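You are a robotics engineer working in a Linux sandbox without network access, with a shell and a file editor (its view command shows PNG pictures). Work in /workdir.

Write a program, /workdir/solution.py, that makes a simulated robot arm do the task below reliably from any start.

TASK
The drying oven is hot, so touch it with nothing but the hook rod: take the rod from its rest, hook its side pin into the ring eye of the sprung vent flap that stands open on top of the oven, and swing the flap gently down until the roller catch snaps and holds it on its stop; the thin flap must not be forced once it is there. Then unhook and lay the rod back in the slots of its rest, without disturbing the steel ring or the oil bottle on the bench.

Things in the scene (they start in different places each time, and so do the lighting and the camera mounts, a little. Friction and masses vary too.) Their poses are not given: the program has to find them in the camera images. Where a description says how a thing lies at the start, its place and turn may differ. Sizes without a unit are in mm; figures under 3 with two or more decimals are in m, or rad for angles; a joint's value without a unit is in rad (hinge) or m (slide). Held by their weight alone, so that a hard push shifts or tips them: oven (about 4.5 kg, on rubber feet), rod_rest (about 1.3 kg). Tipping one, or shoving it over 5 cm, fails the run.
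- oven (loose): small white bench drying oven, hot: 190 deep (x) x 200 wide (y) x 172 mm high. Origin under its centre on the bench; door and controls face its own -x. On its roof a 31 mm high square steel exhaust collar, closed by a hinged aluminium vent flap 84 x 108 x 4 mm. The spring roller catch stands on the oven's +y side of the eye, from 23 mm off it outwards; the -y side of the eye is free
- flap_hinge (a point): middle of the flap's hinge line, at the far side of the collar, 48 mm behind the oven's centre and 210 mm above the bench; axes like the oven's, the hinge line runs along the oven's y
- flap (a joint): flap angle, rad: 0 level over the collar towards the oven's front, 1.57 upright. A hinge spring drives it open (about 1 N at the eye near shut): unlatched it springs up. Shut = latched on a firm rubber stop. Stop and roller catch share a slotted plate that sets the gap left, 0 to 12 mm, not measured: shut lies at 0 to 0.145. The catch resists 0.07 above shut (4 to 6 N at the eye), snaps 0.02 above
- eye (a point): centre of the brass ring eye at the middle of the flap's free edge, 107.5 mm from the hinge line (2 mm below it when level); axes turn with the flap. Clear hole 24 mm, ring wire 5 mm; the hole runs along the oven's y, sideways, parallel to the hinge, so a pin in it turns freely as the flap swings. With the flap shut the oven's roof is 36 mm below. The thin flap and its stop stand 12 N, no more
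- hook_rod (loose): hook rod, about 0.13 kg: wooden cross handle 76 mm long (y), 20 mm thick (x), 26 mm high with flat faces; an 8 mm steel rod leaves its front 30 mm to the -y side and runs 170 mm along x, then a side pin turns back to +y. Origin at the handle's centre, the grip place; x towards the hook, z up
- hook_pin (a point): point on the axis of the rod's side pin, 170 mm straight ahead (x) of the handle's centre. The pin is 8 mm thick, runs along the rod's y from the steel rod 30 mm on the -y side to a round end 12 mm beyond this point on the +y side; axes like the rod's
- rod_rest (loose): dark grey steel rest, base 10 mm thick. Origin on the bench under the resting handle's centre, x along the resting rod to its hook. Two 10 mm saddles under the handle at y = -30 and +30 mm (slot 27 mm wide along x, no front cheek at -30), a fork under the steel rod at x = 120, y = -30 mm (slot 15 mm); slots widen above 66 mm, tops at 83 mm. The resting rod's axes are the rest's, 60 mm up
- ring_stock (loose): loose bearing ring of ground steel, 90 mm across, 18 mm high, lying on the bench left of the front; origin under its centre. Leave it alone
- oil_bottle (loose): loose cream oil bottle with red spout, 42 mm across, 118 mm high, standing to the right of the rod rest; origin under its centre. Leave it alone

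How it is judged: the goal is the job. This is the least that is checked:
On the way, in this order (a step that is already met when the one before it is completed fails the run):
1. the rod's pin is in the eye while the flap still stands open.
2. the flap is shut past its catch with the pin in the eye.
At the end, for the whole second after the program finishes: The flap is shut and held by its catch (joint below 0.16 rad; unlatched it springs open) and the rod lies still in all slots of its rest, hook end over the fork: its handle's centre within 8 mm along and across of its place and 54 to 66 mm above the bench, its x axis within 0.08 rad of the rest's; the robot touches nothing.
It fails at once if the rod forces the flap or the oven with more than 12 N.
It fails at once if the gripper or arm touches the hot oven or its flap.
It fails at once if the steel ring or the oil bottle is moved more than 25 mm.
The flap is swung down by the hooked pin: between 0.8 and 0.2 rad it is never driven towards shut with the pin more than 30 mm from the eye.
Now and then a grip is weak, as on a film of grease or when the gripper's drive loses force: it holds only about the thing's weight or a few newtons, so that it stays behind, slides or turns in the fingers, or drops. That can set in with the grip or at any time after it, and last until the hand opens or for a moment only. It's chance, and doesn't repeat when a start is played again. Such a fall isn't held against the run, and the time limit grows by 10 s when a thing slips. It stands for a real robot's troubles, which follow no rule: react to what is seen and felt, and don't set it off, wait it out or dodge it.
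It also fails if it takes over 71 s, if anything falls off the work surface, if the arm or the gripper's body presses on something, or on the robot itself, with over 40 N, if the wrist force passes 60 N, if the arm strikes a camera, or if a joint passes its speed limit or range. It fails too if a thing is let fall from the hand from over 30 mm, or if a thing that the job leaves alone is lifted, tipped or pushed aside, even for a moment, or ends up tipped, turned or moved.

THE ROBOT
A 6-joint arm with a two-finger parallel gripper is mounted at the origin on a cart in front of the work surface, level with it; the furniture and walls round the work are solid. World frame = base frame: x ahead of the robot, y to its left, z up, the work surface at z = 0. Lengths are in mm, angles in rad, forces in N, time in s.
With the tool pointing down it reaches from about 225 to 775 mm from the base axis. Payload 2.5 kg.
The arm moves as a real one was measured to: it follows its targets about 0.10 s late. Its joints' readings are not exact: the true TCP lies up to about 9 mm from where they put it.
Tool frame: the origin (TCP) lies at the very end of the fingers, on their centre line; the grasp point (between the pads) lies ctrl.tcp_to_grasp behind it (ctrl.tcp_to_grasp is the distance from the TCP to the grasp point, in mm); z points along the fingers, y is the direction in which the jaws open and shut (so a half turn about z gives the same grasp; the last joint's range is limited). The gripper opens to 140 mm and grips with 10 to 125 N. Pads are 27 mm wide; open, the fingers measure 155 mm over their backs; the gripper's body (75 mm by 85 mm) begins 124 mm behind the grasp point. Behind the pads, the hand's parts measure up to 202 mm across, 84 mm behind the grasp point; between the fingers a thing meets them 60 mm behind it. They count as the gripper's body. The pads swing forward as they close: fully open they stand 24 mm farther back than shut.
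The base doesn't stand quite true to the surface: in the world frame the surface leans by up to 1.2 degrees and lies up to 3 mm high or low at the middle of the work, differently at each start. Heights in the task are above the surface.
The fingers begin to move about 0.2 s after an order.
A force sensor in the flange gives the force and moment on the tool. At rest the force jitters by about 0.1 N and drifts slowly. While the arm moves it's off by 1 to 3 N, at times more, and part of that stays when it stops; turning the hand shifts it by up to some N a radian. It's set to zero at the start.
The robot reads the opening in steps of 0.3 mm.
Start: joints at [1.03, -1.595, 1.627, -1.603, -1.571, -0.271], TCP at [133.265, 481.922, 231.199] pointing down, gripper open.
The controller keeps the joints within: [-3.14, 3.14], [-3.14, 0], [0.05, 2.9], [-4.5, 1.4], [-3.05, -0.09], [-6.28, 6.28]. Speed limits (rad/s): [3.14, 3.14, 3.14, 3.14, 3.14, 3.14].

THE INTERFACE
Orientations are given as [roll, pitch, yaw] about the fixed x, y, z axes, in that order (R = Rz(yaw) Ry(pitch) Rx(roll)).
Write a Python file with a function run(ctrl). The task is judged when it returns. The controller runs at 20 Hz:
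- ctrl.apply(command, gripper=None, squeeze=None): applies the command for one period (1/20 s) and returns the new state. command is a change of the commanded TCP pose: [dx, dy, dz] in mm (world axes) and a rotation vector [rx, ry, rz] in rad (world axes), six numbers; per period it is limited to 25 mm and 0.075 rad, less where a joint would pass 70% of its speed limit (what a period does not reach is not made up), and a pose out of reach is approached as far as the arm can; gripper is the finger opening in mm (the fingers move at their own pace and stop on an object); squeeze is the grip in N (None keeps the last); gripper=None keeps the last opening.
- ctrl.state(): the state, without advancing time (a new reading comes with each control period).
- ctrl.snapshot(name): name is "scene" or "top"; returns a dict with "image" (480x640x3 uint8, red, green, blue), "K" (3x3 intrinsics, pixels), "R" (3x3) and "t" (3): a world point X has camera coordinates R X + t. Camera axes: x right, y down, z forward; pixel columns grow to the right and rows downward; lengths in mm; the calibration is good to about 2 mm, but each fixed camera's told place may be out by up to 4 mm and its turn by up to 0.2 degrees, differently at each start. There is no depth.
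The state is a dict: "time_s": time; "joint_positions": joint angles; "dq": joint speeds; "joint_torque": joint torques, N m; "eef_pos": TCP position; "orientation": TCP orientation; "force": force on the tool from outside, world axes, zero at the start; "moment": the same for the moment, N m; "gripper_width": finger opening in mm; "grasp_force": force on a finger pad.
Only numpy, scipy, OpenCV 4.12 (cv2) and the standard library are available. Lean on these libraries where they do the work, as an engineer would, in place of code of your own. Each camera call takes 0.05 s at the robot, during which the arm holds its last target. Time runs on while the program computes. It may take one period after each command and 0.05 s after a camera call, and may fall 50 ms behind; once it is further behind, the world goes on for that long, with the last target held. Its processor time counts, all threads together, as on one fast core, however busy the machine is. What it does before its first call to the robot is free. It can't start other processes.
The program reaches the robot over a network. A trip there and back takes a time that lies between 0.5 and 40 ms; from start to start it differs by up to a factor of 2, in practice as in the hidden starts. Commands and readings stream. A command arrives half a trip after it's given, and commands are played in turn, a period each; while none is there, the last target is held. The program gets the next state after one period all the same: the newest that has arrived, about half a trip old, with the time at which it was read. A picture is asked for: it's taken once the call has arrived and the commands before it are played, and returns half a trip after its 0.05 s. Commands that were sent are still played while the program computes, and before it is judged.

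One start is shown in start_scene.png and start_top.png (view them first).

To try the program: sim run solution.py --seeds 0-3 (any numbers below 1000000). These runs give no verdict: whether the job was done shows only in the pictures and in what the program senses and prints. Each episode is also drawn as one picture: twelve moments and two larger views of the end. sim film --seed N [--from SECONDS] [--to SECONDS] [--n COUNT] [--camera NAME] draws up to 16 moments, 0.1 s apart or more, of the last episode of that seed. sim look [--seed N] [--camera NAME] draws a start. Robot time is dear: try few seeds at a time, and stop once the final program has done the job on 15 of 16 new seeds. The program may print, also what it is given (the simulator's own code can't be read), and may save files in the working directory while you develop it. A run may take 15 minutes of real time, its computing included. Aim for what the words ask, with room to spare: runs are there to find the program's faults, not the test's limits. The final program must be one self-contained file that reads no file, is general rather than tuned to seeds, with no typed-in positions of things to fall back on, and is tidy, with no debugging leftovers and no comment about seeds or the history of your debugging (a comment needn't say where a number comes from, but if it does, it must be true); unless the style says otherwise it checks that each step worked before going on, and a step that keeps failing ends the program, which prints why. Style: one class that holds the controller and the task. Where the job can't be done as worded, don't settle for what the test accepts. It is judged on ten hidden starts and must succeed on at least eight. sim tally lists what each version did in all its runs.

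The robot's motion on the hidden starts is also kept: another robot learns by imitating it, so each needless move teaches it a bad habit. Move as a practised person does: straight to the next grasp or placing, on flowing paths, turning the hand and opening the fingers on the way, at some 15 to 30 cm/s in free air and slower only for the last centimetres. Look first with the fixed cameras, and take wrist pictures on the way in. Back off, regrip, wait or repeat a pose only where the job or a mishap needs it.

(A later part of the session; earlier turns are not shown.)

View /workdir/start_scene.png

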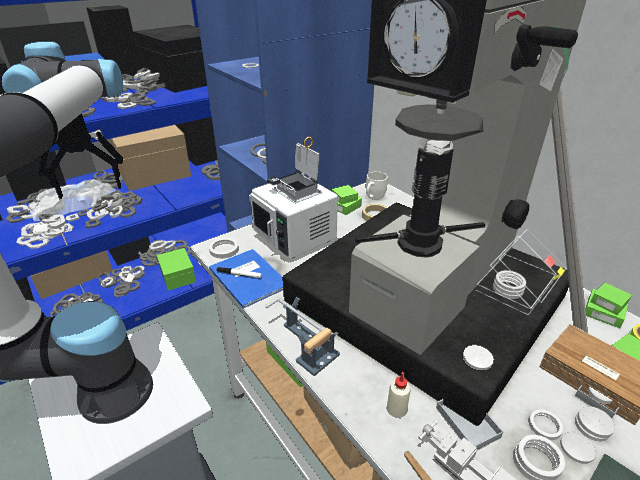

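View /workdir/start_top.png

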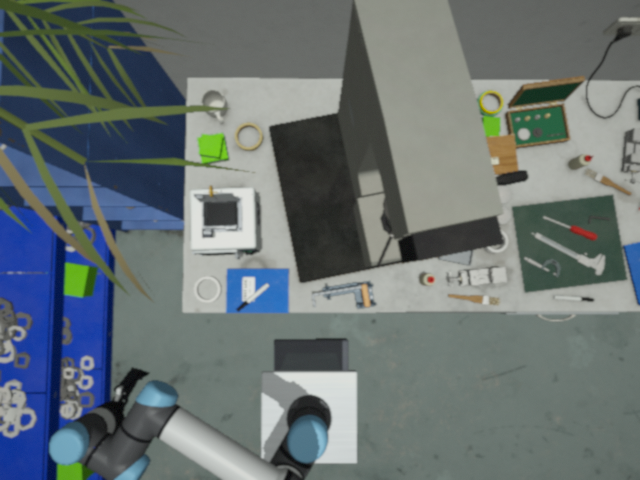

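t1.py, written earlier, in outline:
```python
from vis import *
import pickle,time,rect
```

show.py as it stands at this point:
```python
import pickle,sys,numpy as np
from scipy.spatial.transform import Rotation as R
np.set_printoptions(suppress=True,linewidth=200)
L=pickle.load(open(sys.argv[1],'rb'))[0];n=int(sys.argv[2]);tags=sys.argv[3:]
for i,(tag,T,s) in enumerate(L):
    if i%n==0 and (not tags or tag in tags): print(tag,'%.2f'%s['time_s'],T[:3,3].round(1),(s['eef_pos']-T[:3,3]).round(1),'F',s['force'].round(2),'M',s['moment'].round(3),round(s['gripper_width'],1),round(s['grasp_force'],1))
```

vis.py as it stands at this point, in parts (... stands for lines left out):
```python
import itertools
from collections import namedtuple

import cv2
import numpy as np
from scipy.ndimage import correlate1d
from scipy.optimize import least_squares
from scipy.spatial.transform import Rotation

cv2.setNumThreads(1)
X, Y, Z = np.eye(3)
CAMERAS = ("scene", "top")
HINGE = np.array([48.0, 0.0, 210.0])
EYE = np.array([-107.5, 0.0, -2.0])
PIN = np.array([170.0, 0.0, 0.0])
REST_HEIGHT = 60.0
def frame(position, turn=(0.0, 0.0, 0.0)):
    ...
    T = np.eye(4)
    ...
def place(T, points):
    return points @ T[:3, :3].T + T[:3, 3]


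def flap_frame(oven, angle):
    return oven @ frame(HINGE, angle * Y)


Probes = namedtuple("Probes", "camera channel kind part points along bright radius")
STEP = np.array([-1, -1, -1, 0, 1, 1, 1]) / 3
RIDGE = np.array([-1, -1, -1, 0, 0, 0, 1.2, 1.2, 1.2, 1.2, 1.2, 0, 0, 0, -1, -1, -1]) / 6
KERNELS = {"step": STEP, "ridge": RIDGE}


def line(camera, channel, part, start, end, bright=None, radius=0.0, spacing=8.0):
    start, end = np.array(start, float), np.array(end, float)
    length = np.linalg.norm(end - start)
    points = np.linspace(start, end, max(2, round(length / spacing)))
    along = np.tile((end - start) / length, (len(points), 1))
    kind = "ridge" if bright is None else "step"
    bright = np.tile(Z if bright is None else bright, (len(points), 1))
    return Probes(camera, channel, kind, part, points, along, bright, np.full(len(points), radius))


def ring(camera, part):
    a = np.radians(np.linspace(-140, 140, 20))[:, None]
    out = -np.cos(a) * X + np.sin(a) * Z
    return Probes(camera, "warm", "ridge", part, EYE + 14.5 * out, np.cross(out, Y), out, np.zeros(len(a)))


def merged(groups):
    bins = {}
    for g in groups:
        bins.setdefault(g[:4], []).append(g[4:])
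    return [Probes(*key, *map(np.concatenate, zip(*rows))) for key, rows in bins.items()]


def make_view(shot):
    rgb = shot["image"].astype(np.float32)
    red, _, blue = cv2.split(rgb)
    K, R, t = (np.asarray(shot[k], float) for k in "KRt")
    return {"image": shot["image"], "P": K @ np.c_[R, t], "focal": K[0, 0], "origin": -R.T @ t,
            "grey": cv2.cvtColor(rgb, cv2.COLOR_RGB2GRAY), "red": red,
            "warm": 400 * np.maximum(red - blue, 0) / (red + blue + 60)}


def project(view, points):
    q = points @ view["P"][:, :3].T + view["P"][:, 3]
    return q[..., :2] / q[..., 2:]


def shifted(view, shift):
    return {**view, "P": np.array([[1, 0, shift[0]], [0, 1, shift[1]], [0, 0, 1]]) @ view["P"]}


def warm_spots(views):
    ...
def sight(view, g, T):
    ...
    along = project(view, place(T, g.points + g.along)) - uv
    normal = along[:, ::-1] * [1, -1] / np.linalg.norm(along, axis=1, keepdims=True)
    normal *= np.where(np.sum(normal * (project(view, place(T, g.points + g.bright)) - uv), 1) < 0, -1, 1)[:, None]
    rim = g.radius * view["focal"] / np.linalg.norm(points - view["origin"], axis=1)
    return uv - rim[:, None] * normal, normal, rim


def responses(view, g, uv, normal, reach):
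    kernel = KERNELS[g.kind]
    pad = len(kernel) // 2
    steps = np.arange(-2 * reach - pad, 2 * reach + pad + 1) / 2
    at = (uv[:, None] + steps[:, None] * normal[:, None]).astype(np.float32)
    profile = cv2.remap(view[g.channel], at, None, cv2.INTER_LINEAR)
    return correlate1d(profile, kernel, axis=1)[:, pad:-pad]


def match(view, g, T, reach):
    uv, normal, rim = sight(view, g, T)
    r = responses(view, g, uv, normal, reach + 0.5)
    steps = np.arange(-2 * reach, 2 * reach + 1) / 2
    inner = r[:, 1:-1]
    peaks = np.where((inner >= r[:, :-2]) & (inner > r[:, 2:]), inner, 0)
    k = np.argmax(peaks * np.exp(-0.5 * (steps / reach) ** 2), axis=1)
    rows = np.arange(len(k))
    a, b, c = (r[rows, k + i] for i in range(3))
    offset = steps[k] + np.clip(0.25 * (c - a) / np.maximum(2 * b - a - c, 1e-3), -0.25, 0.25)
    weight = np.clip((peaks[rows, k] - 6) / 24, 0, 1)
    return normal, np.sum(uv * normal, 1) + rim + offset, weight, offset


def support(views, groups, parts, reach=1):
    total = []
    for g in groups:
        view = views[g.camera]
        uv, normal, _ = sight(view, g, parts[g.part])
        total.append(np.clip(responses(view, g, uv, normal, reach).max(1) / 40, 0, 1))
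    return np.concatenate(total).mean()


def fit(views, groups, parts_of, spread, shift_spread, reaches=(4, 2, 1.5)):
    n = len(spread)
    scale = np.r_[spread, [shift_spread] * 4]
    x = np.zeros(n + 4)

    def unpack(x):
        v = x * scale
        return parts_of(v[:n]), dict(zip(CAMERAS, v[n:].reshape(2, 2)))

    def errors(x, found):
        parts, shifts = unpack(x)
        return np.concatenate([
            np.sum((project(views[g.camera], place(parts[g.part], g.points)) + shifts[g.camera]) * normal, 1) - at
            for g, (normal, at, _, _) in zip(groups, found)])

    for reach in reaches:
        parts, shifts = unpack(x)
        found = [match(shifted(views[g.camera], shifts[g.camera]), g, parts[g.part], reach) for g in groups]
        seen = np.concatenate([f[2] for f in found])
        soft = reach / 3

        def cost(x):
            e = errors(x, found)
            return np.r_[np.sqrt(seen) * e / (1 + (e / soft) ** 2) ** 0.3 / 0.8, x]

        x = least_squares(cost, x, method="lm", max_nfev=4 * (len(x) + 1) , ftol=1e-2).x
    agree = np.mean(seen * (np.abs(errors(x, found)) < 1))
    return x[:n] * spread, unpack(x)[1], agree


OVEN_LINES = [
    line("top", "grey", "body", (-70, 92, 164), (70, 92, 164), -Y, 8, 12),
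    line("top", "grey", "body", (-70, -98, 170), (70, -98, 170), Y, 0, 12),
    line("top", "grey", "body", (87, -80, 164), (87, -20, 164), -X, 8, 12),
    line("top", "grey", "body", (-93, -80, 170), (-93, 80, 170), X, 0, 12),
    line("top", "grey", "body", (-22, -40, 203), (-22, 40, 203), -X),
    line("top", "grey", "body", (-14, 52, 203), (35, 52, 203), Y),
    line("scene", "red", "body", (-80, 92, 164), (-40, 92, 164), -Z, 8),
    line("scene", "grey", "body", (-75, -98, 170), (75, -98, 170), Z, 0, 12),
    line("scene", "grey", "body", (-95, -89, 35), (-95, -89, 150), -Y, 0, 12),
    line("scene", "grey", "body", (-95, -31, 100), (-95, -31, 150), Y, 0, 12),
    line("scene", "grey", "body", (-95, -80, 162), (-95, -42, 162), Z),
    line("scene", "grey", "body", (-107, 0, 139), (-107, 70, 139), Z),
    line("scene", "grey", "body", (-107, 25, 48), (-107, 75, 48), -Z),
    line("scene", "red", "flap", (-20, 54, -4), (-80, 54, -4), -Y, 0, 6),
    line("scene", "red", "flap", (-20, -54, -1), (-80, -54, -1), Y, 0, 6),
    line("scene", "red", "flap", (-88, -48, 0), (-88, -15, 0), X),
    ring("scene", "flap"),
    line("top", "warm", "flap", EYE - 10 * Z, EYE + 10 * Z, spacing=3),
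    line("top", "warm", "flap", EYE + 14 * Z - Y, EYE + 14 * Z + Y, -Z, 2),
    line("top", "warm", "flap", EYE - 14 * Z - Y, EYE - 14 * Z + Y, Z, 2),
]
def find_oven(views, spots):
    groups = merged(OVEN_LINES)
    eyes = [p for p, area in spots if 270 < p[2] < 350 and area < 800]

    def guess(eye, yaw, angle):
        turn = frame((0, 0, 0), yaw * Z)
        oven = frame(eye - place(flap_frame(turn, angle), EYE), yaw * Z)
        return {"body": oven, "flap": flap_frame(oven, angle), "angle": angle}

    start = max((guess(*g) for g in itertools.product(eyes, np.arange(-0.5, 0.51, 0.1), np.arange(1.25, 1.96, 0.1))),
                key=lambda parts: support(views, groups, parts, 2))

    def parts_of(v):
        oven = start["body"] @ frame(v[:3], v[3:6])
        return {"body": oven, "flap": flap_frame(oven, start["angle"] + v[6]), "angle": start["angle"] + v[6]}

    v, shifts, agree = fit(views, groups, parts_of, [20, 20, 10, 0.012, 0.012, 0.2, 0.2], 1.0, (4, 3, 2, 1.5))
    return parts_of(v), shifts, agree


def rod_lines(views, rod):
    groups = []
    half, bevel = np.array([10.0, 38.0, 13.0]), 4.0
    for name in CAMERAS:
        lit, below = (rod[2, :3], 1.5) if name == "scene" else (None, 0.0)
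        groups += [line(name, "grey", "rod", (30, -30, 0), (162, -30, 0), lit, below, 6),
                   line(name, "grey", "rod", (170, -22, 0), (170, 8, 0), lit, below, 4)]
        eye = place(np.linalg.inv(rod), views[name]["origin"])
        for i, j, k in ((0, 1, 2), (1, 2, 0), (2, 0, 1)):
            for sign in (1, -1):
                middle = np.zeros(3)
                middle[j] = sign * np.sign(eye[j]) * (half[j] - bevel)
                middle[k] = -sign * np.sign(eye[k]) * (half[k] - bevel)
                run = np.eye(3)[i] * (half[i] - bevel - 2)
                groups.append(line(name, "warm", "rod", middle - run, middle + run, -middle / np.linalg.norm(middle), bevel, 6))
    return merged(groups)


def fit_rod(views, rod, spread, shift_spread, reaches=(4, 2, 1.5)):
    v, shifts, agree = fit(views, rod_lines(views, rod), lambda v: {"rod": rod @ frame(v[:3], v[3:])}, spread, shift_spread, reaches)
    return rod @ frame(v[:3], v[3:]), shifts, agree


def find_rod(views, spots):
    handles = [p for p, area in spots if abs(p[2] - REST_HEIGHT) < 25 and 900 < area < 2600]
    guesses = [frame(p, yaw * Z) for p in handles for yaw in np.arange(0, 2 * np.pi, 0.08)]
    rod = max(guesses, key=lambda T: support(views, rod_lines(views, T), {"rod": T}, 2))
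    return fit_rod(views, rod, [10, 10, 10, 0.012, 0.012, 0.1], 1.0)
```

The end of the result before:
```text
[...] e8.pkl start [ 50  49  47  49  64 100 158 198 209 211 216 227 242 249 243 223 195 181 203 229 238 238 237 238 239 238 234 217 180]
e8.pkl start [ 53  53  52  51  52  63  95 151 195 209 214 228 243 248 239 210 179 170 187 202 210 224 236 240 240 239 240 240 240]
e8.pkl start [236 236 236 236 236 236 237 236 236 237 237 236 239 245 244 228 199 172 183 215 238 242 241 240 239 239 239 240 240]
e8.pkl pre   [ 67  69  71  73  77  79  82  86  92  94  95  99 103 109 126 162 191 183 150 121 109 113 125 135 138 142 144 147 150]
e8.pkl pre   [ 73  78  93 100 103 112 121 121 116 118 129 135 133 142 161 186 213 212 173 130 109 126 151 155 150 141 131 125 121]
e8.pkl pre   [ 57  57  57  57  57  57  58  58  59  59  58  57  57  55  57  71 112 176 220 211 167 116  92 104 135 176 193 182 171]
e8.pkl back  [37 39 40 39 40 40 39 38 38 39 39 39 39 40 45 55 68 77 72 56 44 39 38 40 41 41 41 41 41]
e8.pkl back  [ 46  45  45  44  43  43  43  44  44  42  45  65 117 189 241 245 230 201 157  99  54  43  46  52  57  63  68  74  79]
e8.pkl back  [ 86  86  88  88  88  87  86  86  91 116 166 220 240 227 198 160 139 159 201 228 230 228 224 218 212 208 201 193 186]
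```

```bash
cd /workdir; python3 - <<'E'
s=open('vis.py').read()
a=s.index('Probes = ');b=s.index('def ring(')
s=s[:a]+'''Probes = namedtuple("Probes", "camera channel kind part points along bright radius")
WINDOW = np.arange(-7, 8) / 2


def rise(at):
    return ndtr((WINDOW - at) / 0.45)


def misfit_matrix(*shapes):
    A = np.column_stack(shapes)
    return (np.eye(len(WINDOW)) - A @ np.linalg.pinv(A)).astype(np.float32)


ROD_MISFIT = misfit_matrix(1 - rise(-1.6), rise(1.6), (rise(-1.6) - rise(1.6)) * np.interp(WINDOW, [-1.2, 0.5], [0.5, 1]))
EDGE_MISFITS = np.hstack([misfit_matrix(rise(at), 1 - rise(at)) for at in np.arange(-2, 2.1, 0.5)])


def step_response(w):
    return w[..., 8:11].mean(-1) - w[..., 4:7].mean(-1)


def ridge_response(w):
    return w[..., 6:9].mean(-1) - np.maximum(w[..., :3].mean(-1), w[..., -3:].mean(-1))


def bar_response(w):
    edge = ((w @ EDGE_MISFITS) ** 2).reshape(*w.shape[:-1], -1, len(WINDOW)).mean(-1).min(-1)
    return 3 * (np.sqrt(edge) - np.sqrt(((w @ ROD_MISFIT) ** 2).mean(-1)))


RESPONSES = {"step": step_response, "ridge": ridge_response, "bar": bar_response}


def line(camera, channel, part, start, end, bright=Z, radius=0.0, spacing=8.0, kind="step"):
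    start, end = np.array(start, float), np.array(end, float)
    length = np.linalg.norm(end - start)
    points = np.linspace(start, end, max(2, round(length / spacing)))
    rows = np.ones((len(points), 1))
    return Probes(camera, channel, kind, part, points, rows * (end - start) / length, rows * bright, rows[:, 0] * radius)


'''+s[b:]
a=s.index('def responses(');b=s.index('def match(')
s=s[:a]+'''def responses(view, g, uv, normal, reach):
    steps = np.arange(-2 * reach - 7, 2 * reach + 8) / 2
    at = (uv[:, None] + steps[:, None] * normal[:, None]).astype(np.float32)
    profile = cv2.remap(view[g.channel], at, None, cv2.INTER_LINEAR)
    return RESPONSES[g.kind](np.ascontiguousarray(sliding_window_view(profile, len(WINDOW), axis=1)))


'''+s[b:]
a=s.index('def support(');b=s.index('def fit(')
s=s[:a]+'''def support(views, groups, parts, moves):
    total = []
    for g in groups:
        view = views[g.camera]
        uv, normal, _ = sight(view, g, parts[g.part])
        middle = place(parts[g.part], g.points.mean(0))
        across = np.rint(2 * (project(view, middle + moves) - project(view, middle)) @ normal.T).astype(int)
        reach = np.abs(across).max() + 2
        r = maximum_filter1d(np.clip(responses(view, g, uv, normal, reach / 2) / 40, 0, 1), 3, axis=1)
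        total.append(r[np.arange(len(r)), across + reach])
    return np.hstack(total).mean(1)


def best_guess(views, guesses, moves):
    """guesses: (groups, parts)"""
    scores = np.array([support(views, *guess, moves) for guess in guesses])
    i, j = np.unravel_index(scores.argmax(), scores.shape)
    return i, moves[j]


def box_grid(*spans, step):
    return np.array(list(itertools.product(*(np.arange(lo, hi + 0.1, step) for lo, hi in spans))))


'''+s[b:]
s=s.replace('from scipy.ndimage import correlate1d','from numpy.lib.stride_tricks import sliding_window_view\nfrom scipy.ndimage import maximum_filter1d\nfrom scipy.special import ndtr')
s=s.replace('EYE + 10 * Z, spacing=3)','EYE + 10 * Z, X, 0, 3, "ridge")')
s=s.replace('''    start = max((guess(*g) for g in itertools.product(eyes, np.arange(-0.5, 0.51, 0.1), np.arange(1.25, 1.96, 0.1))),
                key=lambda parts: support(views, groups, parts, 2))
''','''    grid = list(itertools.product(eyes, np.arange(-0.5, 0.51, 0.1), np.arange(1.3, 1.91, 0.1)))
    i, move = best_guess(views, [(groups, guess(*g)) for g in grid], box_grid(*[(-6, 6)] * 3, step=3))
    start = guess(grid[i][0] + move, *grid[i][1:])
''')
a=s.index('        lit, below');b=s.index('        eye = place(np.linalg.inv(rod)')
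s=s[:a]+'''        up, kind = (rod[2, :3], "bar") if name == "scene" else (X + Y, "ridge")
        groups += [line(name, "red", "rod", (30, -30, 0), (162, -30, 0), up, 0, 6, kind),
                   line(name, "red", "rod", (170, -23, 0), (170, 8, 0), up, 0, 3, kind)]
'''+s[b:]
a=s.index('def find_rod(')
s=s[:a]+'''def best_rod(views, guesses, moves):
    i, move = best_guess(views, [(rod_lines(views, T), {"rod": T}) for T in guesses], moves)
    return frame(move) @ guesses[i]


def find_rod(views, spots):
    handles = [p for p, area in spots if abs(p[2] - REST_HEIGHT) < 25 and 900 < area < 2600]
    guesses = [frame(p, yaw * Z) for p in handles for yaw in np.arange(0, 2 * np.pi, 0.1)]
    rod = best_rod(views, guesses, box_grid(*[(-6, 6)] * 3, step=3))
    return fit_rod(views, rod, [10, 10, 10, 0.012, 0.012, 0.1], 1.0)


def track_rod(views, expected):
    rod = best_rod(views, [expected @ frame((0, 0, 0), roll * X) for roll in (0, -.3, .3,.6,.9,1.2)], box_grid((-15, 15), (-15, 15), (-30, 15), step=3))
    rod, _, agree = fit_rod(views, rod, [8, 8, 8, 0.1, 0.015, 0.015], 0.3, (2, 1.5, 1.5))
    return rod, agree
'''
open('vis.py','w').write(s)
E
python3 t1.py | head -12
cat > t2.py <<'E'
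from t1 import *
np.set_printoptions(linewidth=220,suppress=True)
rows=[]
for f in ('e2.pkl','e5.pkl','e8.pkl'):
    L,pics,(P,sh,rod,sh2,G)=pickle.load(open(f,'rb'))
    V={c:make_view(pics['start'][0][c]) for c in CAMERAS};rod,sh2,_=find_rod(V,warm_spots(V));print(f,rod[:3,3].round(1));row=[]
    for n,s in (('hover',sh2),('closed',sh2),('lift',sh2),('pre',sh),('back',sh2),('end',sh2)):
        if n not in pics: continue
        V={c:shifted(make_view(pics[n][0][c]),s[c]) for c in CAMERAS}
        T=rod if n in('hover','end') else pics[n][1]@np.linalg.inv(G)
        t=time.process_time();R,ag=track_rod(V,T);D=np.linalg.inv(T)@R
        print(' ',n,D[:3,3].round(1),turn_between(np.eye(4),D).round(3) if 0 else cv2.Rodrigues(D[:3,:3])[0].ravel().round(3),'pin',(place(D,PIN)-PIN).round(1),round(ag,2),round(time.process_time()-t,3))
        if n in('pre','back'): row.append(draw(V,rod_lines(V,R),{'rod':R},{c:(0,0) for c in CAMERAS},place(R,np.array([80,0,0.])),48,5))
    rows.append(np.hstack(row))
cv2.imwrite('z.png',np.vstack(rows))
E
python3 t2.py
```

View /workdir/z.png

```text
0 [639.8 247.2   6.2] [ 0.008 -0.007 -0.033] 1.693 [ 0.  -0.7  0.6  0.5] 0.84 | [ 414.3 -190.    61.6] [ 0.    -0.01   1.838] 0.75 [0.02 0.12 0.11]
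1 [642.8 230.4  -3. ] [-0.002 -0.002 -0.06 ] 1.55 [ 1.4 -0.6  0.   1.6] 0.81 | [ 429.3 -261.8   59.9] [ 0.000e+00 -1.000e-03  1.677e+00] 0.76 [0.01 0.13 0.19]
2 [631.6 251.2   5. ] [ 0.014  0.001 -0.129] 1.625 [-0.6 -0.1  0.3 -0.4] 0.82 | [ 424.3 -288.2   54.6] [ 1.000e-03 -8.000e-03  1.787e+00] 0.83 [0.01 0.11 0.1 ]
3 [616.8 259.    0.7] [-0.004 -0.015  0.111] 1.437 [ 0.2 -0.5  0.4  0.4] 0.78 | [ 408.4 -332.5   54.4] [0.    0.005 1.693] 0.78 [0.01 0.12 0.1 ]
4 [634.8 224.4   2.6] [-0.001  0.003 -0.044] 1.607 [ 0.4 -0.4  0.4  0.7] 0.77 | [ 408.8 -304.6   63.3] [1.000e-03 1.000e-03 1.771e+00] 0.8 [0.01 0.12 0.2 ]
5 [640.8 305.    7.7] [ 0.012 -0.001  0.104] 1.422 [ 0.6 -0.1  0.1  0.8] 0.75 | [ 423.7 -317.4   54.5] [ 0.    -0.006  1.851] 0.82 [0.01 0.12 0.1 ]
6 [649.5 250.3   5.3] [ 0.003  0.002 -0.04 ] 1.739 [ 0.1 -0.6  0.7  0.7] 0.77 | [ 424.  -303.6   65.8] [1.000e-03 1.000e-03 1.693e+00] 0.75 [0.01 0.11 0.1 ]
7 [634.6 295.7   8.6] [ 0.017  0.003 -0.133] 1.538 [ 0.1  0.4 -0.2  0.1] 0.75 | [ 403.6 -161.1   55.4] [-1.000e-03 -1.100e-02  1.756e+00] 0.75 [0.01 0.11 0.1 ]
8 [623.2 274.    2.5] [0.001 0.001 0.188] 1.678 [ 0.8 -0.3  0.2  1.1] 0.75 | [ 412.  -215.7   63.6] [0.    0.006 1.762] 0.75 [0.01 0.11 0.19]
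9 [638.5 265.5  -0. ] [-0.003 -0.     0.179] 1.641 [-0.8 -0.5  1.2 -0.2] 0.78 | [ 424.3 -261.2   60.1] [ 1.000e-03 -1.000e-03  1.746e+00] 0.84 [0.01 0.12 0.1 ]
10 [622.3 316.2   8.2] [ 0.016 -0.    -0.022] 1.602 [ 0.5 -0.2 -0.   0.8] 0.82 | [ 420.6 -209.5   64.9] [ 1.000e-03 -5.000e-03  1.847e+00] 0.62 [0.01 0.11 0.1 ]
11 [624.1 247.7  -5.6] [-0.006 -0.015 -0.052] 1.474 [ 0.6 -0.4  0.3  0.7] 0.82 | [ 411.6 -275.7   56.8] [-1.00e-03  6.00e-03  1.78e+00] 0.83 [0.01 0.11 0.19]
e2.pkl [ 424.3 -288.2   54.6]
  hover [ 0.2 -0.3 -1. ] [-0.006 -0.005  0.001] pin [ 0.2 -0.2 -0.1] 0.64 0.034
  closed [ 7.8 -0.  -2.1] [ 0.008 -0.008  0.006] pin [ 7.8  1.  -0.9] 0.51 0.034
  lift [ 6.8 -0.4 -7.5] [ 0.017 -0.009  0.006] pin [ 6.8  0.6 -6.1] 0.58 0.033
  pre [  1.2   7.7 -11.6] [-0.069  0.003 -0.011] pin [  1.2   5.9 -12.1] 0.66 0.034
  back [ 6.8 -0.4 -7.8] [ 0.019 -0.01   0.006] pin [ 6.8  0.6 -6. ] 0.58 0.033
e5.pkl [ 423.7 -317.4   54.5]
  hover [-0.4  0.1  0.3] [ 0.028 -0.01  -0.005] pin [-0.4 -0.7  1.9] 0.58 0.031
  closed [4.5 0.5 0.1] [ 0.029 -0.009  0.007] pin [4.5 1.6 1.7] 0.5 0.032
  lift [ 3.9  0.6 -0.5] [ 0.022 -0.006  0.007] pin [3.9 1.8 0.6] 0.47 0.032
  pre [ 0.6  4.4 -4.6] [-0.044  0.013 -0.   ] pin [ 0.6  4.2 -6.9] 0.58 0.032
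  back [ 4.4 -0.  -1.7] [ 0.024 -0.007  0.007] pin [ 4.4  1.2 -0.5] 0.48 0.033
  end [4.5 0.9 0.7] [ 0.023 -0.007  0.007] pin [4.5 2.  1.9] 0.53 0.032
e8.pkl [ 412.  -215.7   63.6]
  hover [-0.1  0.4  0.3] [ 0.008  0.001 -0.005] pin [-0.1 -0.4  0. ] 0.6 0.032
  closed [ 2.9  0.3 -1.8] [0.027 0.002 0.004] pin [ 2.9  1.  -2.1] 0.49 0.033
  lift [ 2.6 -0.4 -2.3] [0.025 0.    0.004] pin [ 2.6  0.2 -2.4] 0.55 0.033
  pre [ 1.5  3.6 -8. ] [-0.03   0.011 -0.001] pin [  1.5   3.4 -10. ] 0.56 0.031
  back [ 2.7 -0.3 -2.4] [ 0.026 -0.     0.004] pin [ 2.7  0.3 -2.4] 0.55 0.033
  end [3.1 0.3 0.6] [0.018 0.    0.006] pin [3.1 1.3 0.5] 0.69 0.033
```

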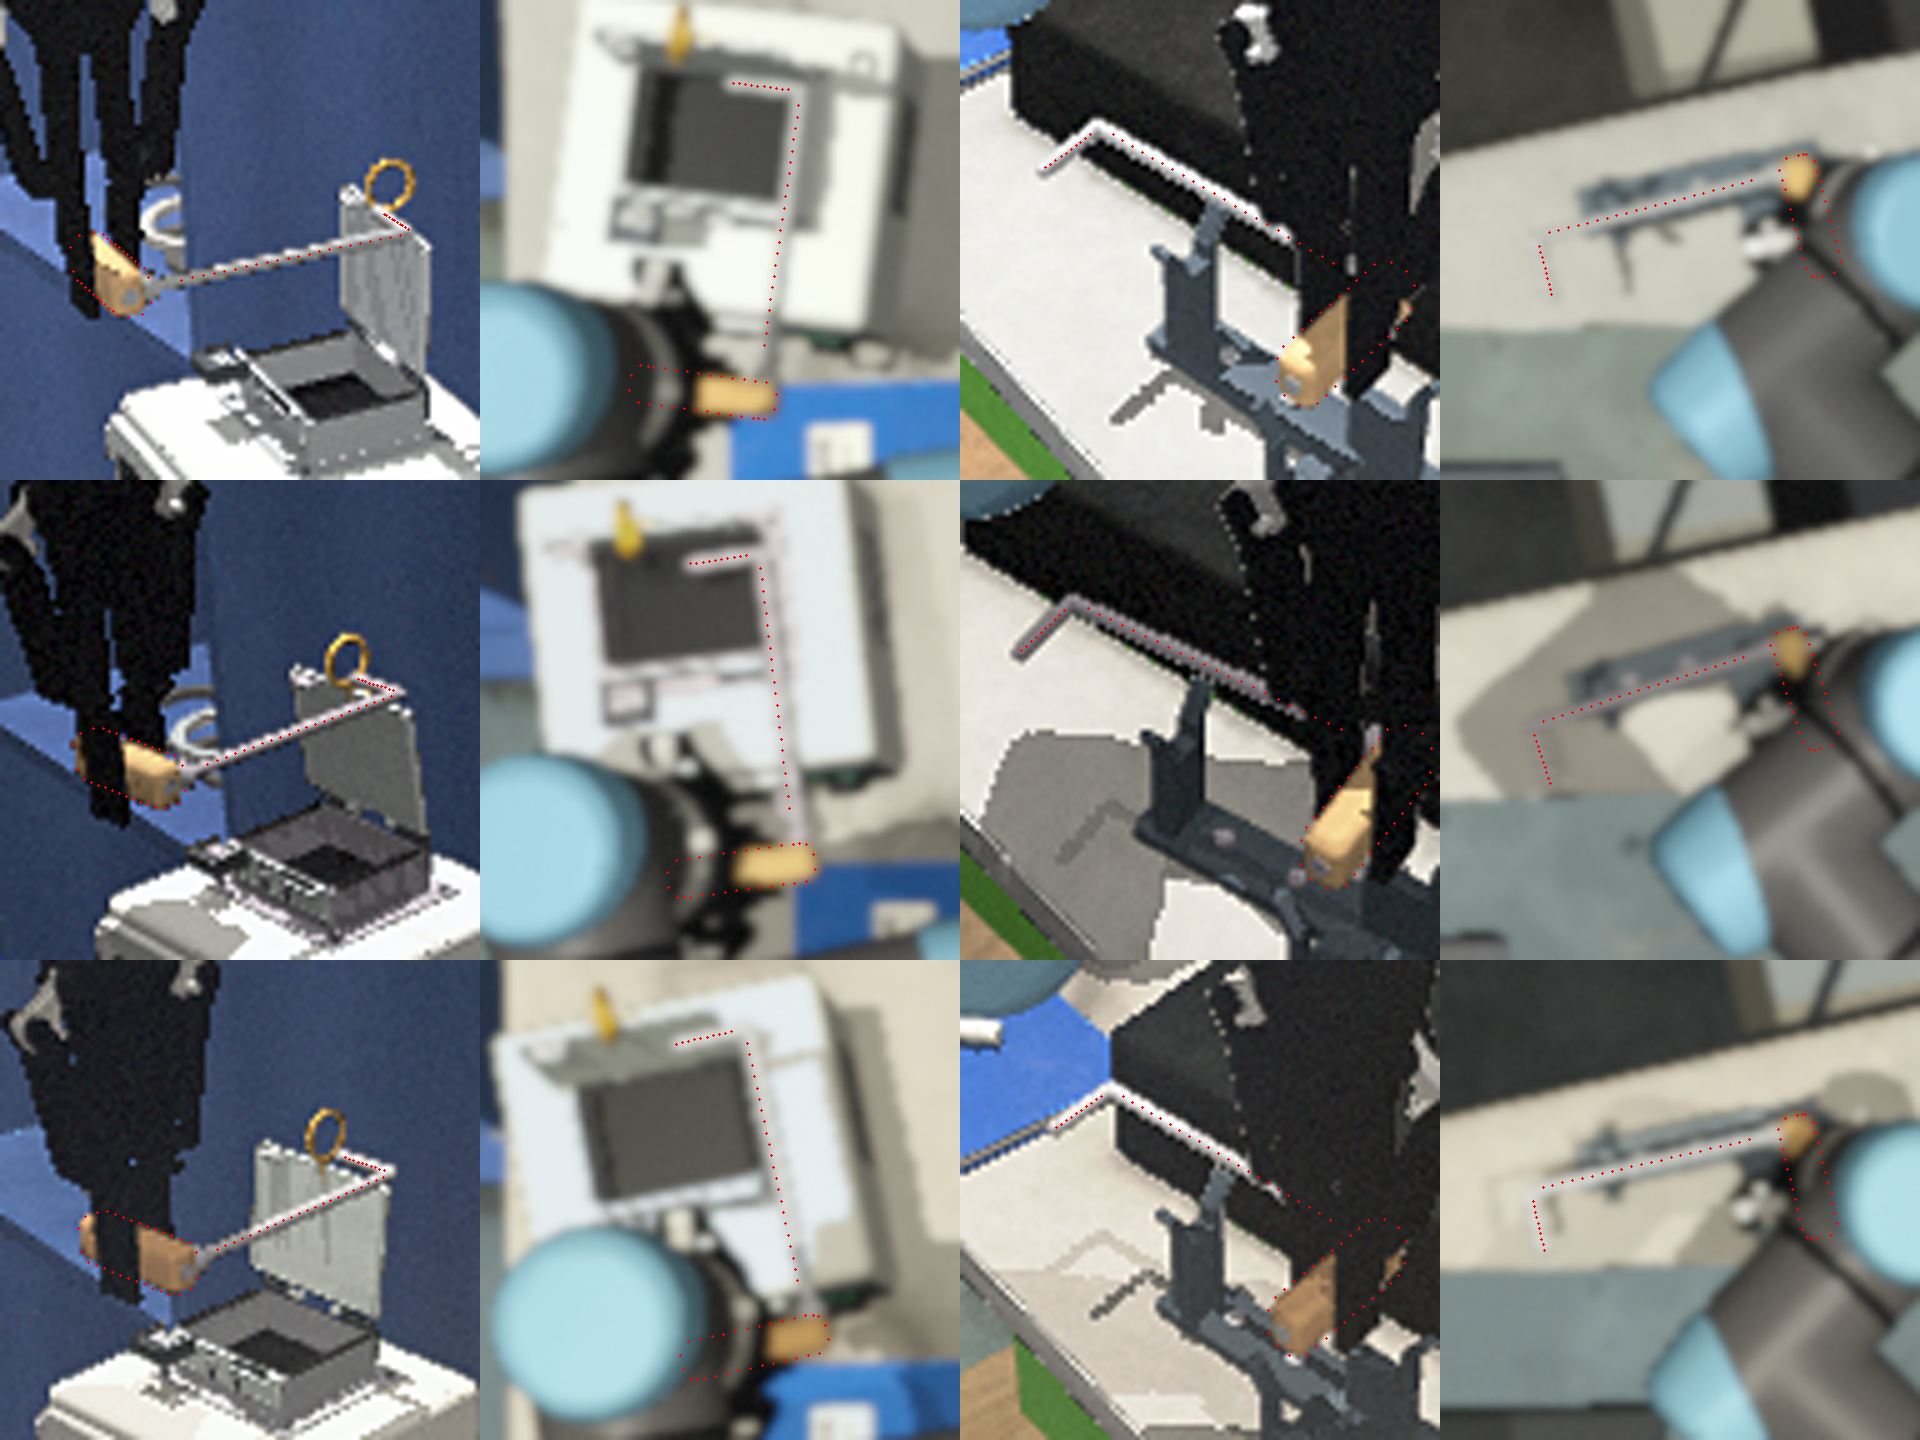

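```bash
cd /workdir; cat > exp2.py <<'E'
exec(open('exp1.py').read().split('def run')[0]) if 0 else None
import pickle
class Task:
    def __init__(s,ctrl):
        s.ctrl=ctrl;s.state=ctrl.state();s.cmd=s.hand();s.log=[];s.pics={};s.tag=''
    def hand(s):
        T=frame(s.state['eef_pos']);T[:3,:3]=Rotation.from_euler('xyz',s.state['orientation']).as_matrix();return T
    def step(s,T,**k):
        s.state=s.ctrl.apply(np.r_[T[:3,3]-s.cmd[:3,3],turn_between(s.cmd,T)],**k);s.cmd=T;s.log.append((s.tag,T,s.state))
        if np.linalg.norm(s.state['force'])>35: raise RuntimeError('force')
    def go(s,poses,speed,**k):
        for T in plan([s.cmd]+poses,speed,**k): s.step(T)
    def wait(s,n):
        for _ in range(n): s.step(s.cmd)
    def look(s,name,sh=None):
        D={n:s.ctrl.snapshot(n) for n in CAMERAS};s.state=s.ctrl.state();s.pics[name]=(D,s.hand());return {n:shifted(make_view(D[n]),sh[n] if sh else (0,0)) for n in D}
    def w(s,n=1): return np.mean([np.r_[l[2]['force'],l[2]['moment']] for l in s.log[-n:]],0)
def run(ctrl):
    s=Task(ctrl)
    try: body(s)
    finally: pickle.dump((s.log,s.pics,s.info),open('out.pkl','wb'))
def body(s):
    inv=np.linalg.inv
    V=s.look('start');sp=warm_spots(V);P,sh,ag=find_oven(V,sp);rod,sh2,ag2=find_rod(V,sp)
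    rest=rod;yaw=np.arctan2(rod[1,0],rod[0,0]);rod=frame(rod[:3,3],yaw*Z)
    G=np.eye(4);G[:3,:3]=np.c_[-Y,-X,-Z];G[2,3]=-25
    g=rod@G;s.info=(P,sh,rest,sh2,G)
    s.step(s.cmd,gripper=52)
    s.tag='reach';s.go([moved(g,[0,0,140]),moved(g,[0,0,50]),g],280,last=70);s.wait(2)
    s.tag='close'
    for k in range(3):
        b=s.w(2)
        for i in range(30):
            f=-(s.w()-b)[3:]@rod[:3,1]/.235
            v=np.clip(1.2*np.sign(f)*max(abs(f)-.2,0),-1.5,1.5)
            s.step(moved(s.cmd,v*rod[:3,0]),gripper=max(36-2*i,0) if i<10 else 0,squeeze=100)
            if s.state['grasp_force']>80: break
        s.wait(2);print(s.state['grasp_force'],s.state['gripper_width'])
        if s.state['grasp_force']>80: break
        s.step(s.cmd,gripper=40);s.wait(10)
    g=s.cmd
    eye=place(P['flap'],EYE);oy=np.arctan2(P['body'][1,0],P['body'][0,0])
    pre=frame(eye,oy*Z)@frame([-170-45,-40,45])@G
    mid=frame([g[0,3]+10,0,300],(yaw*.7+oy*.3)*Z)@G
    s.tag='carry';s.go([moved(g,[0,0,30]),moved(g,[0,0,90]),mid,pre],250,first=80);s.wait(2)
    if s.state['gripper_width']<10: return
    R,ag=track_rod(s.look('pre',sh),s.hand()@inv(G));held=inv(s.hand())@R;print((G@held).round(3),ag)
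    O=P['body'][:3,:3]
    at=lambda p: moved(s.cmd,p-place(s.cmd@held,PIN))
    s.tag='align';s.go([at(eye+O@[0,-38,8]),at(eye+O@[0,-24,0])],120);s.wait(2);s.look('aligned')
    s.tag='insert';s.go([at(eye+O@[0,2,0])],40);s.wait(3)
    R,ag=track_rod(s.look('in',sh),s.hand()@held);print('in',(place(R,PIN)-eye)@O,ag)
    arc=lambda a: at(place(flap_frame(P['body'],a),EYE+2*Y))
    s.tag='swing';s.go([arc(a) for a in np.linspace(P['angle'],.22,16)[1:]],100);s.wait(4);s.look('low');b=s.w(3)
    s.tag='push'
    for a in np.arange(.22,-.14,-.4/107.5):
        s.step(arc(a))
        if (s.w()-b)[2]>7.5: break
    s.tag='ease';s.go([moved(s.hand(),[0,0,9])],40);s.wait(4);s.look('shut')
    s.tag='unhook';s.go([moved(s.cmd,O@[0,-30,0])],60);s.wait(2);s.look('out')
E
cat vis.py mot.py exp2.py > e.py; for i in 0 8; do sim run e.py --seeds $i-$i; cp out.pkl f$i.pkl; done;  python3 show.py f0.pkl 1 close; python3 show.py f0.pkl 3 insert swing;python3 show.py f0.pkl 1 push ease
```

```text
seed 0: ran (18.79 s, 0.24 s of it while the program computed)
  peaks (forces smoothed over 0.04 s; joint_speed as a share of its limit): {'wrist_N': 8.72, 'joint_speed': 0.43}
  printed:
    97.33352983795271 17.669999999999998
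    [[ 1.000e+00  8.000e-03  6.000e-03  3.765e+00]
     [-8.000e-03  1.000e+00  1.700e-02  7.824e+00]
     [-6.000e-03 -1.700e-02  1.000e+00 -4.074e+00]
     [ 0.000e+00  0.000e+00  0.000e+00  1.000e+00]] 0.5967644
    in [-0.70525207  1.5609026  -1.36792046] 0.5716735
seed 0 drawn, picture: /workdir/pics/film_19_0.png
1 run
seed 8: ran (20.08 s, 0.38 s of it while the program computed)
  peaks (forces smoothed over 0.04 s; joint_speed as a share of its limit): {'wrist_N': 7.0, 'joint_speed': 0.45}
  printed:
    97.40849166457446 17.384999999999998
    [[ 1.     0.007  0.009  1.962]
     [-0.007  0.999  0.032  4.391]
     [-0.009 -0.032  0.999 -5.755]
     [ 0.     0.     0.     1.   ]] 0.5856111
    in [-1.35046046  0.62575135 -0.61492779] 0.5956941
seed 8 drawn, picture: /workdir/pics/film_20_8.png
1 run
close 4.25 [ 414.3 -190.    36.6] [-0.  0.  0.] F [ 7.66 -6.1   0.25] M [-0.238 -0.268 -0.066] 51.9 0.0
close 4.30 [ 414.3 -190.    36.6] [-0.  0.  0.] F [ 7.62 -6.17  0.27] M [-0.23  -0.269 -0.078] 51.9 0.0
close 4.35 [ 414.3 -190.    36.6] [-0.  0.  0.] F [ 7.62 -6.39  0.34] M [-0.242 -0.266 -0.072] 51.9 0.0
close 4.40 [ 414.3 -190.    36.6] [-0.   0.1  0. ] F [ 7.41 -6.13  0.37] M [-0.239 -0.267 -0.073] 51.9 0.0
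close 4.45 [ 414.3 -190.    36.6] [-0.  0. -0.] F [ 7.61 -6.1   0.07] M [-0.239 -0.269 -0.071] 42.2 0.0
close 4.50 [ 414.3 -190.    36.6] [-0.  0.  0.] F [ 7.78 -6.19  0.23] M [-0.231 -0.259 -0.072] 34.5 0.0
close 4.55 [ 414.3 -190.    36.6] [0. 0. 0.] F [ 7.67 -6.07  0.3 ] M [-0.237 -0.261 -0.069] 32.2 0.0
close 4.60 [ 414.3 -190.    36.6] [ 0. -0.  0.] F [ 7.72 -6.12  0.14] M [-0.248 -0.269 -0.076] 29.9 0.0
close 4.65 [ 414.3 -190.    36.6] [ 0.  -0.   0.1] F [ 7.61 -5.97  0.05] M [-0.23  -0.251 -0.069] 27.9 0.0
close 4.70 [ 414.3 -190.    36.6] [0. 0. 0.] F [ 7.35 -6.06  0.2 ] M [-0.24  -0.259 -0.07 ] 25.9 0.0
close 4.75 [ 414.3 -190.    36.6] [ 0.  -0.   0.1] F [ 7.5  -6.46  0.4 ] M [-0.232 -0.25  -0.071] 23.9 0.0
close 4.80 [ 414.3 -190.    36.6] [ 0.1 -0.2  0.1] F [ 8.42 -8.86 -0.93] M [-1.015 -0.546 -0.038] 22.2 1.3
close 4.85 [ 414.7 -191.5   36.6] [-0.3  1.1  0.1] F [ 7.44 -7.02  1.99] M [-0.404 -0.248 -0.016] 20.2 2.3
close 4.90 [ 414.9 -192.    36.6] [-0.2  1.2  0.2] F [ 6.99 -4.77  4.7 ] M [ 0.318 -0.072 -0.065] 19.1 32.4
close 4.95 [ 414.5 -190.6   36.6] [ 0.6 -0.9  0.5] F [ 7.48 -5.3   6.17] M [ 0.215 -0.119 -0.069] 17.7 97.3
close 5.00 [ 414.5 -190.6   36.6] [ 0.6 -0.8  0.5] F [ 8.04 -7.43  5.18] M [-0.486 -0.417 -0.08 ] 17.7 97.3
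close 5.05 [ 414.5 -190.6   36.6] [ 0.4 -0.6  0.5] F [ 7.74 -7.55  5.52] M [-0.46  -0.35  -0.069] 17.7 97.3
insert 9.61 [522.1 220.8 303.4] [-0.1 -2.  -0.2] F [ -1.15 -20.56  -1.04] M [-0.745  0.068 -0.18 ] 17.7 97.6
insert 9.76 [522.3 226.8 303.5] [-0.2 -3.4 -0.2] F [ -1.34 -20.34  -1.26] M [-0.699  0.058 -0.174] 17.7 97.6
insert 9.91 [522.5 232.8 303.5] [-0.2 -3.5 -0.2] F [ -1.64 -20.07  -1.26] M [-0.689  0.055 -0.18 ] 17.7 97.6
insert 10.06 [522.7 238.8 303.5] [-0.2 -3.5 -0.2] F [ -0.94 -19.31  -1.21] M [-0.677  0.055 -0.182] 17.7 97.6
insert 10.21 [522.9 243.6 303.6] [-0.2 -2.5 -0.2] F [ -1.68 -19.67  -1.64] M [-0.647  0.063 -0.187] 17.7 97.6
insert 10.36 [522.9 244.1 303.6] [-0.1 -0.1 -0.1] F [ -1.35 -20.22  -1.16] M [-0.66   0.069 -0.187] 17.7 97.6
swing 10.62 [521.6 244.2 303.7] [ 1.2 -0.  -0.2] F [ -1.02 -20.05  -1.09] M [-0.687 -0.001 -0.183] 17.7 97.6
swing 10.77 [511.2 244.5 303.8] [ 6.6 -0.3 -0.4] F [  0.05 -20.05  -1.2 ] M [-0.722 -0.278 -0.201] 17.7 97.4
swing 10.92 [496.3 245.  302.7] [ 8.6 -0.3  0.7] F [ -0.01 -20.01  -1.65] M [-0.673 -0.104 -0.177] 17.7 97.4
swing 11.07 [481.7 245.5 299.4] [ 8.5 -0.3  2. ] F [ -0.36 -19.67  -1.68] M [-0.683 -0.107 -0.183] 17.7 97.4
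swing 11.22 [467.7 246.  294.1] [ 8.1 -0.3  3.2] F [ -1.23 -19.37  -2.21] M [-0.678 -0.133 -0.175] 17.7 97.4
swing 11.37 [454.6 246.5 286.9] [ 7.6 -0.3  4.3] F [ -0.87 -20.09  -0.91] M [-0.682 -0.164 -0.18 ] 17.7 97.4
swing 11.52 [442.6 247.  277.9] [ 7.  -0.3  5.3] F [ -0.59 -19.9   -1.18] M [-0.678 -0.194 -0.177] 17.7 97.4
swing 11.67 [432.  247.4 267.4] [ 6.2 -0.2  6.2] F [ -0.69 -20.34  -0.63] M [-0.682 -0.199 -0.178] 17.7 97.5
swing 11.82 [422.9 247.8 255.5] [ 5.2 -0.2  7. ] F [ -0.76 -20.15  -0.85] M [-0.67  -0.226 -0.178] 17.7 97.5
swing 11.97 [415.6 248.2 242.4] [ 4.2 -0.2  7.7] F [ -0.6  -19.8   -0.99] M [-0.672 -0.248 -0.185] 17.7 97.5
swing 12.12 [410.2 248.5 228.5] [ 3.1 -0.1  8.2] F [ -0.24 -19.85  -0.5 ] M [-0.663 -0.279 -0.17 ] 17.7 97.5
swing 12.27 [407.5 248.6 218.7] [ 1.4 -0.1  5. ] F [ -1.21 -19.77  -1.31] M [-0.657 -0.261 -0.173] 17.7 97.5
swing 12.42 [407.1 248.6 217.4] [0.2 0.  0.5] F [ -1.04 -19.64  -1.19] M [-0.671 -0.279 -0.177] 17.7 97.5
swing 12.57 [407.1 248.6 217.4] [0.1 0.  0. ] F [ -0.41 -19.63  -0.71] M [-0.67  -0.288 -0.178] 17.7 97.5
push 12.72 [407.1 248.6 217.4] [ 0.1  0.  -0. ] F [ -0.57 -19.49  -0.43] M [-0.68  -0.274 -0.17 ] 17.7 97.5
push 12.78 [407.1 248.6 217. ] [ 0.2 -0.   0.4] F [ -0.68 -19.74  -0.45] M [-0.674 -0.266 -0.168] 17.7 97.5
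push 12.82 [407.  248.6 216.6] [0.2 0.  0.6] F [ -0.37 -19.7   -0.42] M [-0.671 -0.267 -0.187] 17.7 97.5
push 12.88 [406.9 248.7 216.2] [0.2 0.  0.7] F [ -0.64 -19.6   -0.33] M [-0.675 -0.276 -0.178] 17.7 97.5
push 12.93 [406.8 248.7 215.8] [ 0.2 -0.   0.7] F [ -0.47 -19.9   -0.51] M [-0.675 -0.294 -0.173] 17.7 97.5
push 12.97 [406.8 248.7 215.4] [0.2 0.  0.7] F [ -0.26 -19.85  -0.46] M [-0.662 -0.313 -0.166] 17.7 97.5
push 13.03 [406.7 248.7 215. ] [ 0.2 -0.   0.7] F [ -0.32 -20.19  -0.51] M [-0.658 -0.328 -0.168] 17.7 97.5
push 13.07 [406.6 248.7 214.6] [0.2 0.  0.7] F [ -0.09 -19.76  -0.66] M [-0.659 -0.328 -0.158] 17.7 97.5
push 13.12 [406.6 248.7 214.2] [0.2 0.  0.7] F [ -0.42 -19.83  -0.24] M [-0.657 -0.317 -0.167] 17.7 97.5
push 13.18 [406.5 248.7 213.8] [0.2 0.  0.7] F [ -0.48 -19.7   -0.42] M [-0.665 -0.316 -0.17 ] 17.7 97.5
push 13.22 [406.4 248.7 213.5] [ 0.2 -0.   0.7] F [ -0.64 -20.11  -0.35] M [-0.667 -0.316 -0.161] 17.7 97.5
push 13.28 [406.4 248.7 213.1] [0.2 0.  0.7] F [ -0.55 -19.91  -0.82] M [-0.671 -0.307 -0.172] 17.7 97.5
push 13.32 [406.3 248.7 212.7] [ 0.2 -0.   0.7] F [ -0.73 -20.13  -0.56] M [-0.673 -0.321 -0.167] 17.7 97.5
push 13.38 [406.3 248.7 212.3] [0.2 0.  0.7] F [ -0.49 -19.74  -0.49] M [-0.657 -0.319 -0.171] 17.7 97.5
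push 13.43 [406.2 248.7 211.9] [ 0.2 -0.   0.7] F [ -0.75 -19.61  -0.28] M [-0.66  -0.307 -0.169] 17.7 97.5
push 13.47 [406.1 248.7 211.5] [0.2 0.  0.7] F [ -1.   -19.8   -0.41] M [-0.661 -0.309 -0.171] 17.7 97.5
push 13.53 [406.1 248.7 211.1] [ 0.2 -0.   0.7] F [ -0.7  -19.7   -0.17] M [-0.658 -0.304 -0.174] 17.7 97.5
push 13.57 [406.  248.7 210.7] [0.2 0.  0.7] F [ -0.57 -19.91  -0.61] M [-0.658 -0.319 -0.165] 17.7 97.6
push 13.62 [406.  248.7 210.3] [ 0.2 -0.   0.7] F [ -0.69 -19.97  -0.54] M [-0.67  -0.321 -0.168] 17.7 97.6
push 13.68 [405.9 248.7 209.9] [ 0.2 -0.   0.7] F [ -0.59 -19.7   -0.4 ] M [-0.666 -0.316 -0.173] 17.7 97.6
push 13.72 [405.9 248.7 209.5] [0.2 0.  0.7] F [ -0.93 -19.96  -0.44] M [-0.667 -0.323 -0.168] 17.7 97.6
push 13.78 [405.8 248.7 209.1] [0.2 0.  0.7] F [ -0.54 -19.77  -0.33] M [-0.666 -0.324 -0.168] 17.7 97.6
push 13.82 [405.8 248.8 208.7] [0.2 0.  0.7] F [ -0.57 -19.73  -0.3 ] M [-0.658 -0.319 -0.168] 17.7 97.6
push 13.88 [405.7 248.8 208.3] [0.1 0.  0.7] F [ -0.72 -19.51  -0.15] M [-0.659 -0.308 -0.162] 17.7 97.6
push 13.93 [405.7 248.8 207.9] [0.2 0.  0.7] F [ -0.58 -19.91  -0.01] M [-0.66  -0.319 -0.166] 17.7 97.6
push 13.97 [405.7 248.8 207.5] [0.2 0.  0.7] F [ -1.15 -19.63   0.17] M [-0.66  -0.311 -0.173] 17.7 97.6
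push 14.03 [405.6 248.8 207.1] [0.2 0.  0.7] F [ -0.71 -19.63  -0.35] M [-0.654 -0.319 -0.164] 17.7 97.6
push 14.07 [405.6 248.8 206.7] [0.1 0.  0.7] F [ -0.53 -19.55  -0.31] M [-0.663 -0.323 -0.168] 17.7 97.6
push 14.12 [405.6 248.8 206.3] [ 0.2 -0.   0.7] F [ -0.75 -19.52  -0.33] M [-0.661 -0.323 -0.172] 17.7 97.6
push 14.18 [405.5 248.8 205.9] [ 0.2 -0.   0.7] F [ -0.77 -19.43  -0.25] M [-0.655 -0.319 -0.17 ] 17.7 97.6
push 14.22 [405.5 248.8 205.5] [ 0.2 -0.   0.7] F [ -0.62 -19.34  -0.28] M [-0.655 -0.314 -0.168] 17.7 97.6
push 14.28 [405.4 248.8 205.1] [ 0.2 -0.   0.7] F [ -0.68 -19.78   0.11] M [-0.661 -0.361 -0.171] 17.7 97.6
push 14.32 [405.4 248.8 204.7] [ 0.2 -0.   0.7] F [ -0.63 -19.6    0.45] M [-0.668 -0.422 -0.17 ] 17.7 97.7
push 14.38 [405.4 248.8 204.3] [0.3 0.  0.8] F [ -0.73 -19.82   1.29] M [-0.678 -0.532 -0.177] 17.7 97.8
push 14.43 [405.4 248.8 203.9] [0.3 0.  0.9] F [ -0.54 -19.89   1.4 ] M [-0.685 -0.64  -0.181] 17.7 97.8
push 14.47 [405.3 248.8 203.5] [0.4 0.  0.9] F [ -0.37 -19.95   2.08] M [-0.69  -0.751 -0.174] 17.7 97.9
push 14.53 [405.3 248.8 203.1] [0.4 0.  1. ] F [ -0.48 -19.87   2.81] M [-0.691 -0.866 -0.18 ] 17.7 98.0
push 14.57 [405.3 248.8 202.7] [0.5 0.1 1.1] F [ -0.28 -19.95   3.22] M [-0.699 -0.968 -0.183] 17.7 98.0
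push 14.62 [405.3 248.8 202.3] [0.6 0.  1.1] F [ -0.2  -20.17   2.97] M [-0.699 -1.036 -0.178] 17.7 98.1
push 14.68 [405.2 248.8 201.9] [0.6 0.1 1.2] F [  0.24 -19.73   2.2 ] M [-0.683 -1.012 -0.17 ] 17.7 98.1
push 14.72 [405.2 248.8 201.5] [0.5 0.1 1.1] F [  0.31 -19.86   1.59] M [-0.662 -0.984 -0.171] 17.7 98.0
push 14.78 [405.2 248.8 201.1] [0.5 0.1 1. ] F [  0.63 -19.73   1.11] M [-0.647 -0.88  -0.161] 17.7 97.9
push 14.82 [405.2 248.8 200.7] [0.4 0.  1. ] F [  0.02 -19.62   0.76] M [-0.663 -0.691 -0.166] 17.7 97.8
push 14.88 [405.2 248.8 200.3] [0.3 0.  0.9] F [ -0.16 -19.91   0.13] M [-0.669 -0.523 -0.168] 17.7 97.7
push 14.93 [405.2 248.8 199.9] [0.2 0.  0.8] F [ -0.28 -19.98  -0.41] M [-0.667 -0.359 -0.175] 17.7 97.6
push 14.97 [405.2 248.8 199.5] [0.1 0.  0.7] F [ -0.9  -19.63  -0.65] M [-0.675 -0.182 -0.177] 17.7 97.6
push 15.03 [405.1 248.8 199.1] [0.  0.  0.7] F [ -1.43 -19.89  -0.97] M [-0.675  0.016 -0.176] 17.7 97.5
push 15.07 [405.1 248.8 198.7] [-0.  -0.   0.6] F [ -1.5  -19.84  -0.85] M [-0.673  0.067 -0.175] 17.7 97.5
push 15.12 [405.1 248.9 198.3] [-0.  -0.   0.6] F [ -1.52 -19.73  -0.54] M [-0.683 -0.068 -0.179] 17.7 97.5
push 15.18 [405.1 248.9 197.9] [ 0.  -0.   0.6] F [ -1.25 -19.78   0.09] M [-0.69  -0.176 -0.177] 17.7 97.6
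push 15.22 [405.1 248.9 197.5] [0.1 0.  0.7] F [ -1.15 -19.76   0.67] M [-0.689 -0.291 -0.189] 17.7 97.6
push 15.28 [405.1 248.9 197.1] [0.1 0.  0.8] F [ -0.78 -20.01   0.73] M [-0.694 -0.395 -0.178] 17.7 97.7
push 15.32 [405.1 248.9 196.7] [0.2 0.  0.8] F [ -0.89 -19.83   1.14] M [-0.697 -0.504 -0.187] 17.7 97.8
push 15.38 [405.1 248.9 196.3] [0.3 0.  0.9] F [ -0.66 -19.97   1.64] M [-0.686 -0.615 -0.177] 17.7 97.8
push 15.43 [405.1 248.9 195.9] [0.3 0.1 1. ] F [ -0.46 -19.96   2.4 ] M [-0.7   -0.727 -0.175] 17.7 97.9
push 15.47 [405.1 248.9 195.5] [0.4 0.  1. ] F [ -0.73 -19.97   2.58] M [-0.696 -0.838 -0.173] 17.7 98.0
push 15.53 [405.1 248.9 195.1] [0.5 0.1 1.1] F [ -0.86 -20.     3.14] M [-0.703 -0.94  -0.182] 17.7 98.1
push 15.57 [405.1 248.9 194.7] [0.5 0.1 1.2] F [ -0.6  -20.18   4.31] M [-0.7   -1.068 -0.186] 17.7 98.2
push 15.62 [405.1 248.9 194.3] [0.6 0.1 1.2] F [ -0.08 -19.63   4.49] M [-0.708 -1.166 -0.183] 17.7 98.2
push 15.68 [405.1 248.9 193.9] [0.7 0.1 1.4] F [  0.05 -19.92   5.25] M [-0.714 -1.288 -0.178] 17.7 98.3
push 15.72 [405.2 248.9 193.5] [0.7 0.1 1.4] F [ -0.17 -19.86   5.85] M [-0.713 -1.391 -0.184] 17.7 98.4
push 15.78 [405.2 248.9 193.1] [0.8 0.1 1.5] F [ -0.36 -19.65   6.02] M [-0.713 -1.493 -0.189] 17.7 98.4
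push 15.82 [405.2 248.9 192.7] [0.9 0.1 1.6] F [ -0.53 -19.77   6.75] M [-0.724 -1.568 -0.184] 17.7 98.5
push 15.88 [405.2 248.9 192.3] [1.  0.1 1.6] F [ -0.42 -19.78   7.86] M [-0.723 -1.717 -0.181] 17.7 98.6
ease 15.93 [405.3 248.9 193.5] [0.9 0.1 0.3] F [ -0.34 -19.51   7.3 ] M [-0.708 -1.834 -0.173] 17.7 98.6
ease 15.97 [405.4 248.9 195. ] [ 0.8  0.1 -1. ] F [ -0.09 -19.21   6.15] M [-0.697 -1.715 -0.184] 17.7 98.7
ease 16.02 [405.6 249.  197. ] [ 0.6  0.1 -2.1] F [  1.04 -20.09   3.91] M [-0.698 -1.536 -0.167] 17.7 98.4
ease 16.07 [405.8 249.  199. ] [ 0.3  0.  -2.7] F [  0.2  -19.76   1.29] M [-0.682 -0.844 -0.173] 17.7 98.0
ease 16.12 [406.  249.  200.8] [-0.1 -0.  -3.1] F [ -1.03 -19.71  -1.46] M [-0.675 -0.047 -0.182] 17.7 97.6
ease 16.18 [406.1 249.  202.2] [-0.3 -0.  -2.8] F [ -1.5  -19.81  -1.41] M [-0.671  0.078 -0.18 ] 17.7 97.5
ease 16.23 [406.2 249.  202.8] [-0.2 -0.  -1.9] F [ -1.2  -19.79  -1.3 ] M [-0.674  0.07  -0.184] 17.7 97.5
ease 16.27 [406.2 249.  203. ] [-0.1  0.  -0.9] F [ -1.38 -19.86  -1.03] M [-0.674  0.07  -0.192] 17.7 97.5
ease 16.32 [406.2 249.  203. ] [-0.   0.  -0.3] F [ -1.75 -19.86  -1.08] M [-0.678  0.074 -0.173] 17.7 97.5
ease 16.38 [406.2 249.  203. ] [-0.1  0.  -0.1] F [ -1.89 -20.02  -1.58] M [-0.674  0.087 -0.191] 17.7 97.5
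ease 16.43 [406.2 249.  203. ] [-0.   0.  -0.1] F [ -1.69 -19.67  -1.35] M [-0.67   0.082 -0.182] 17.7 97.5
ease 16.48 [406.2 249.  203. ] [-0.1  0.  -0.1] F [ -1.66 -19.5   -1.57] M [-0.67   0.079 -0.188] 17.7 97.5
```

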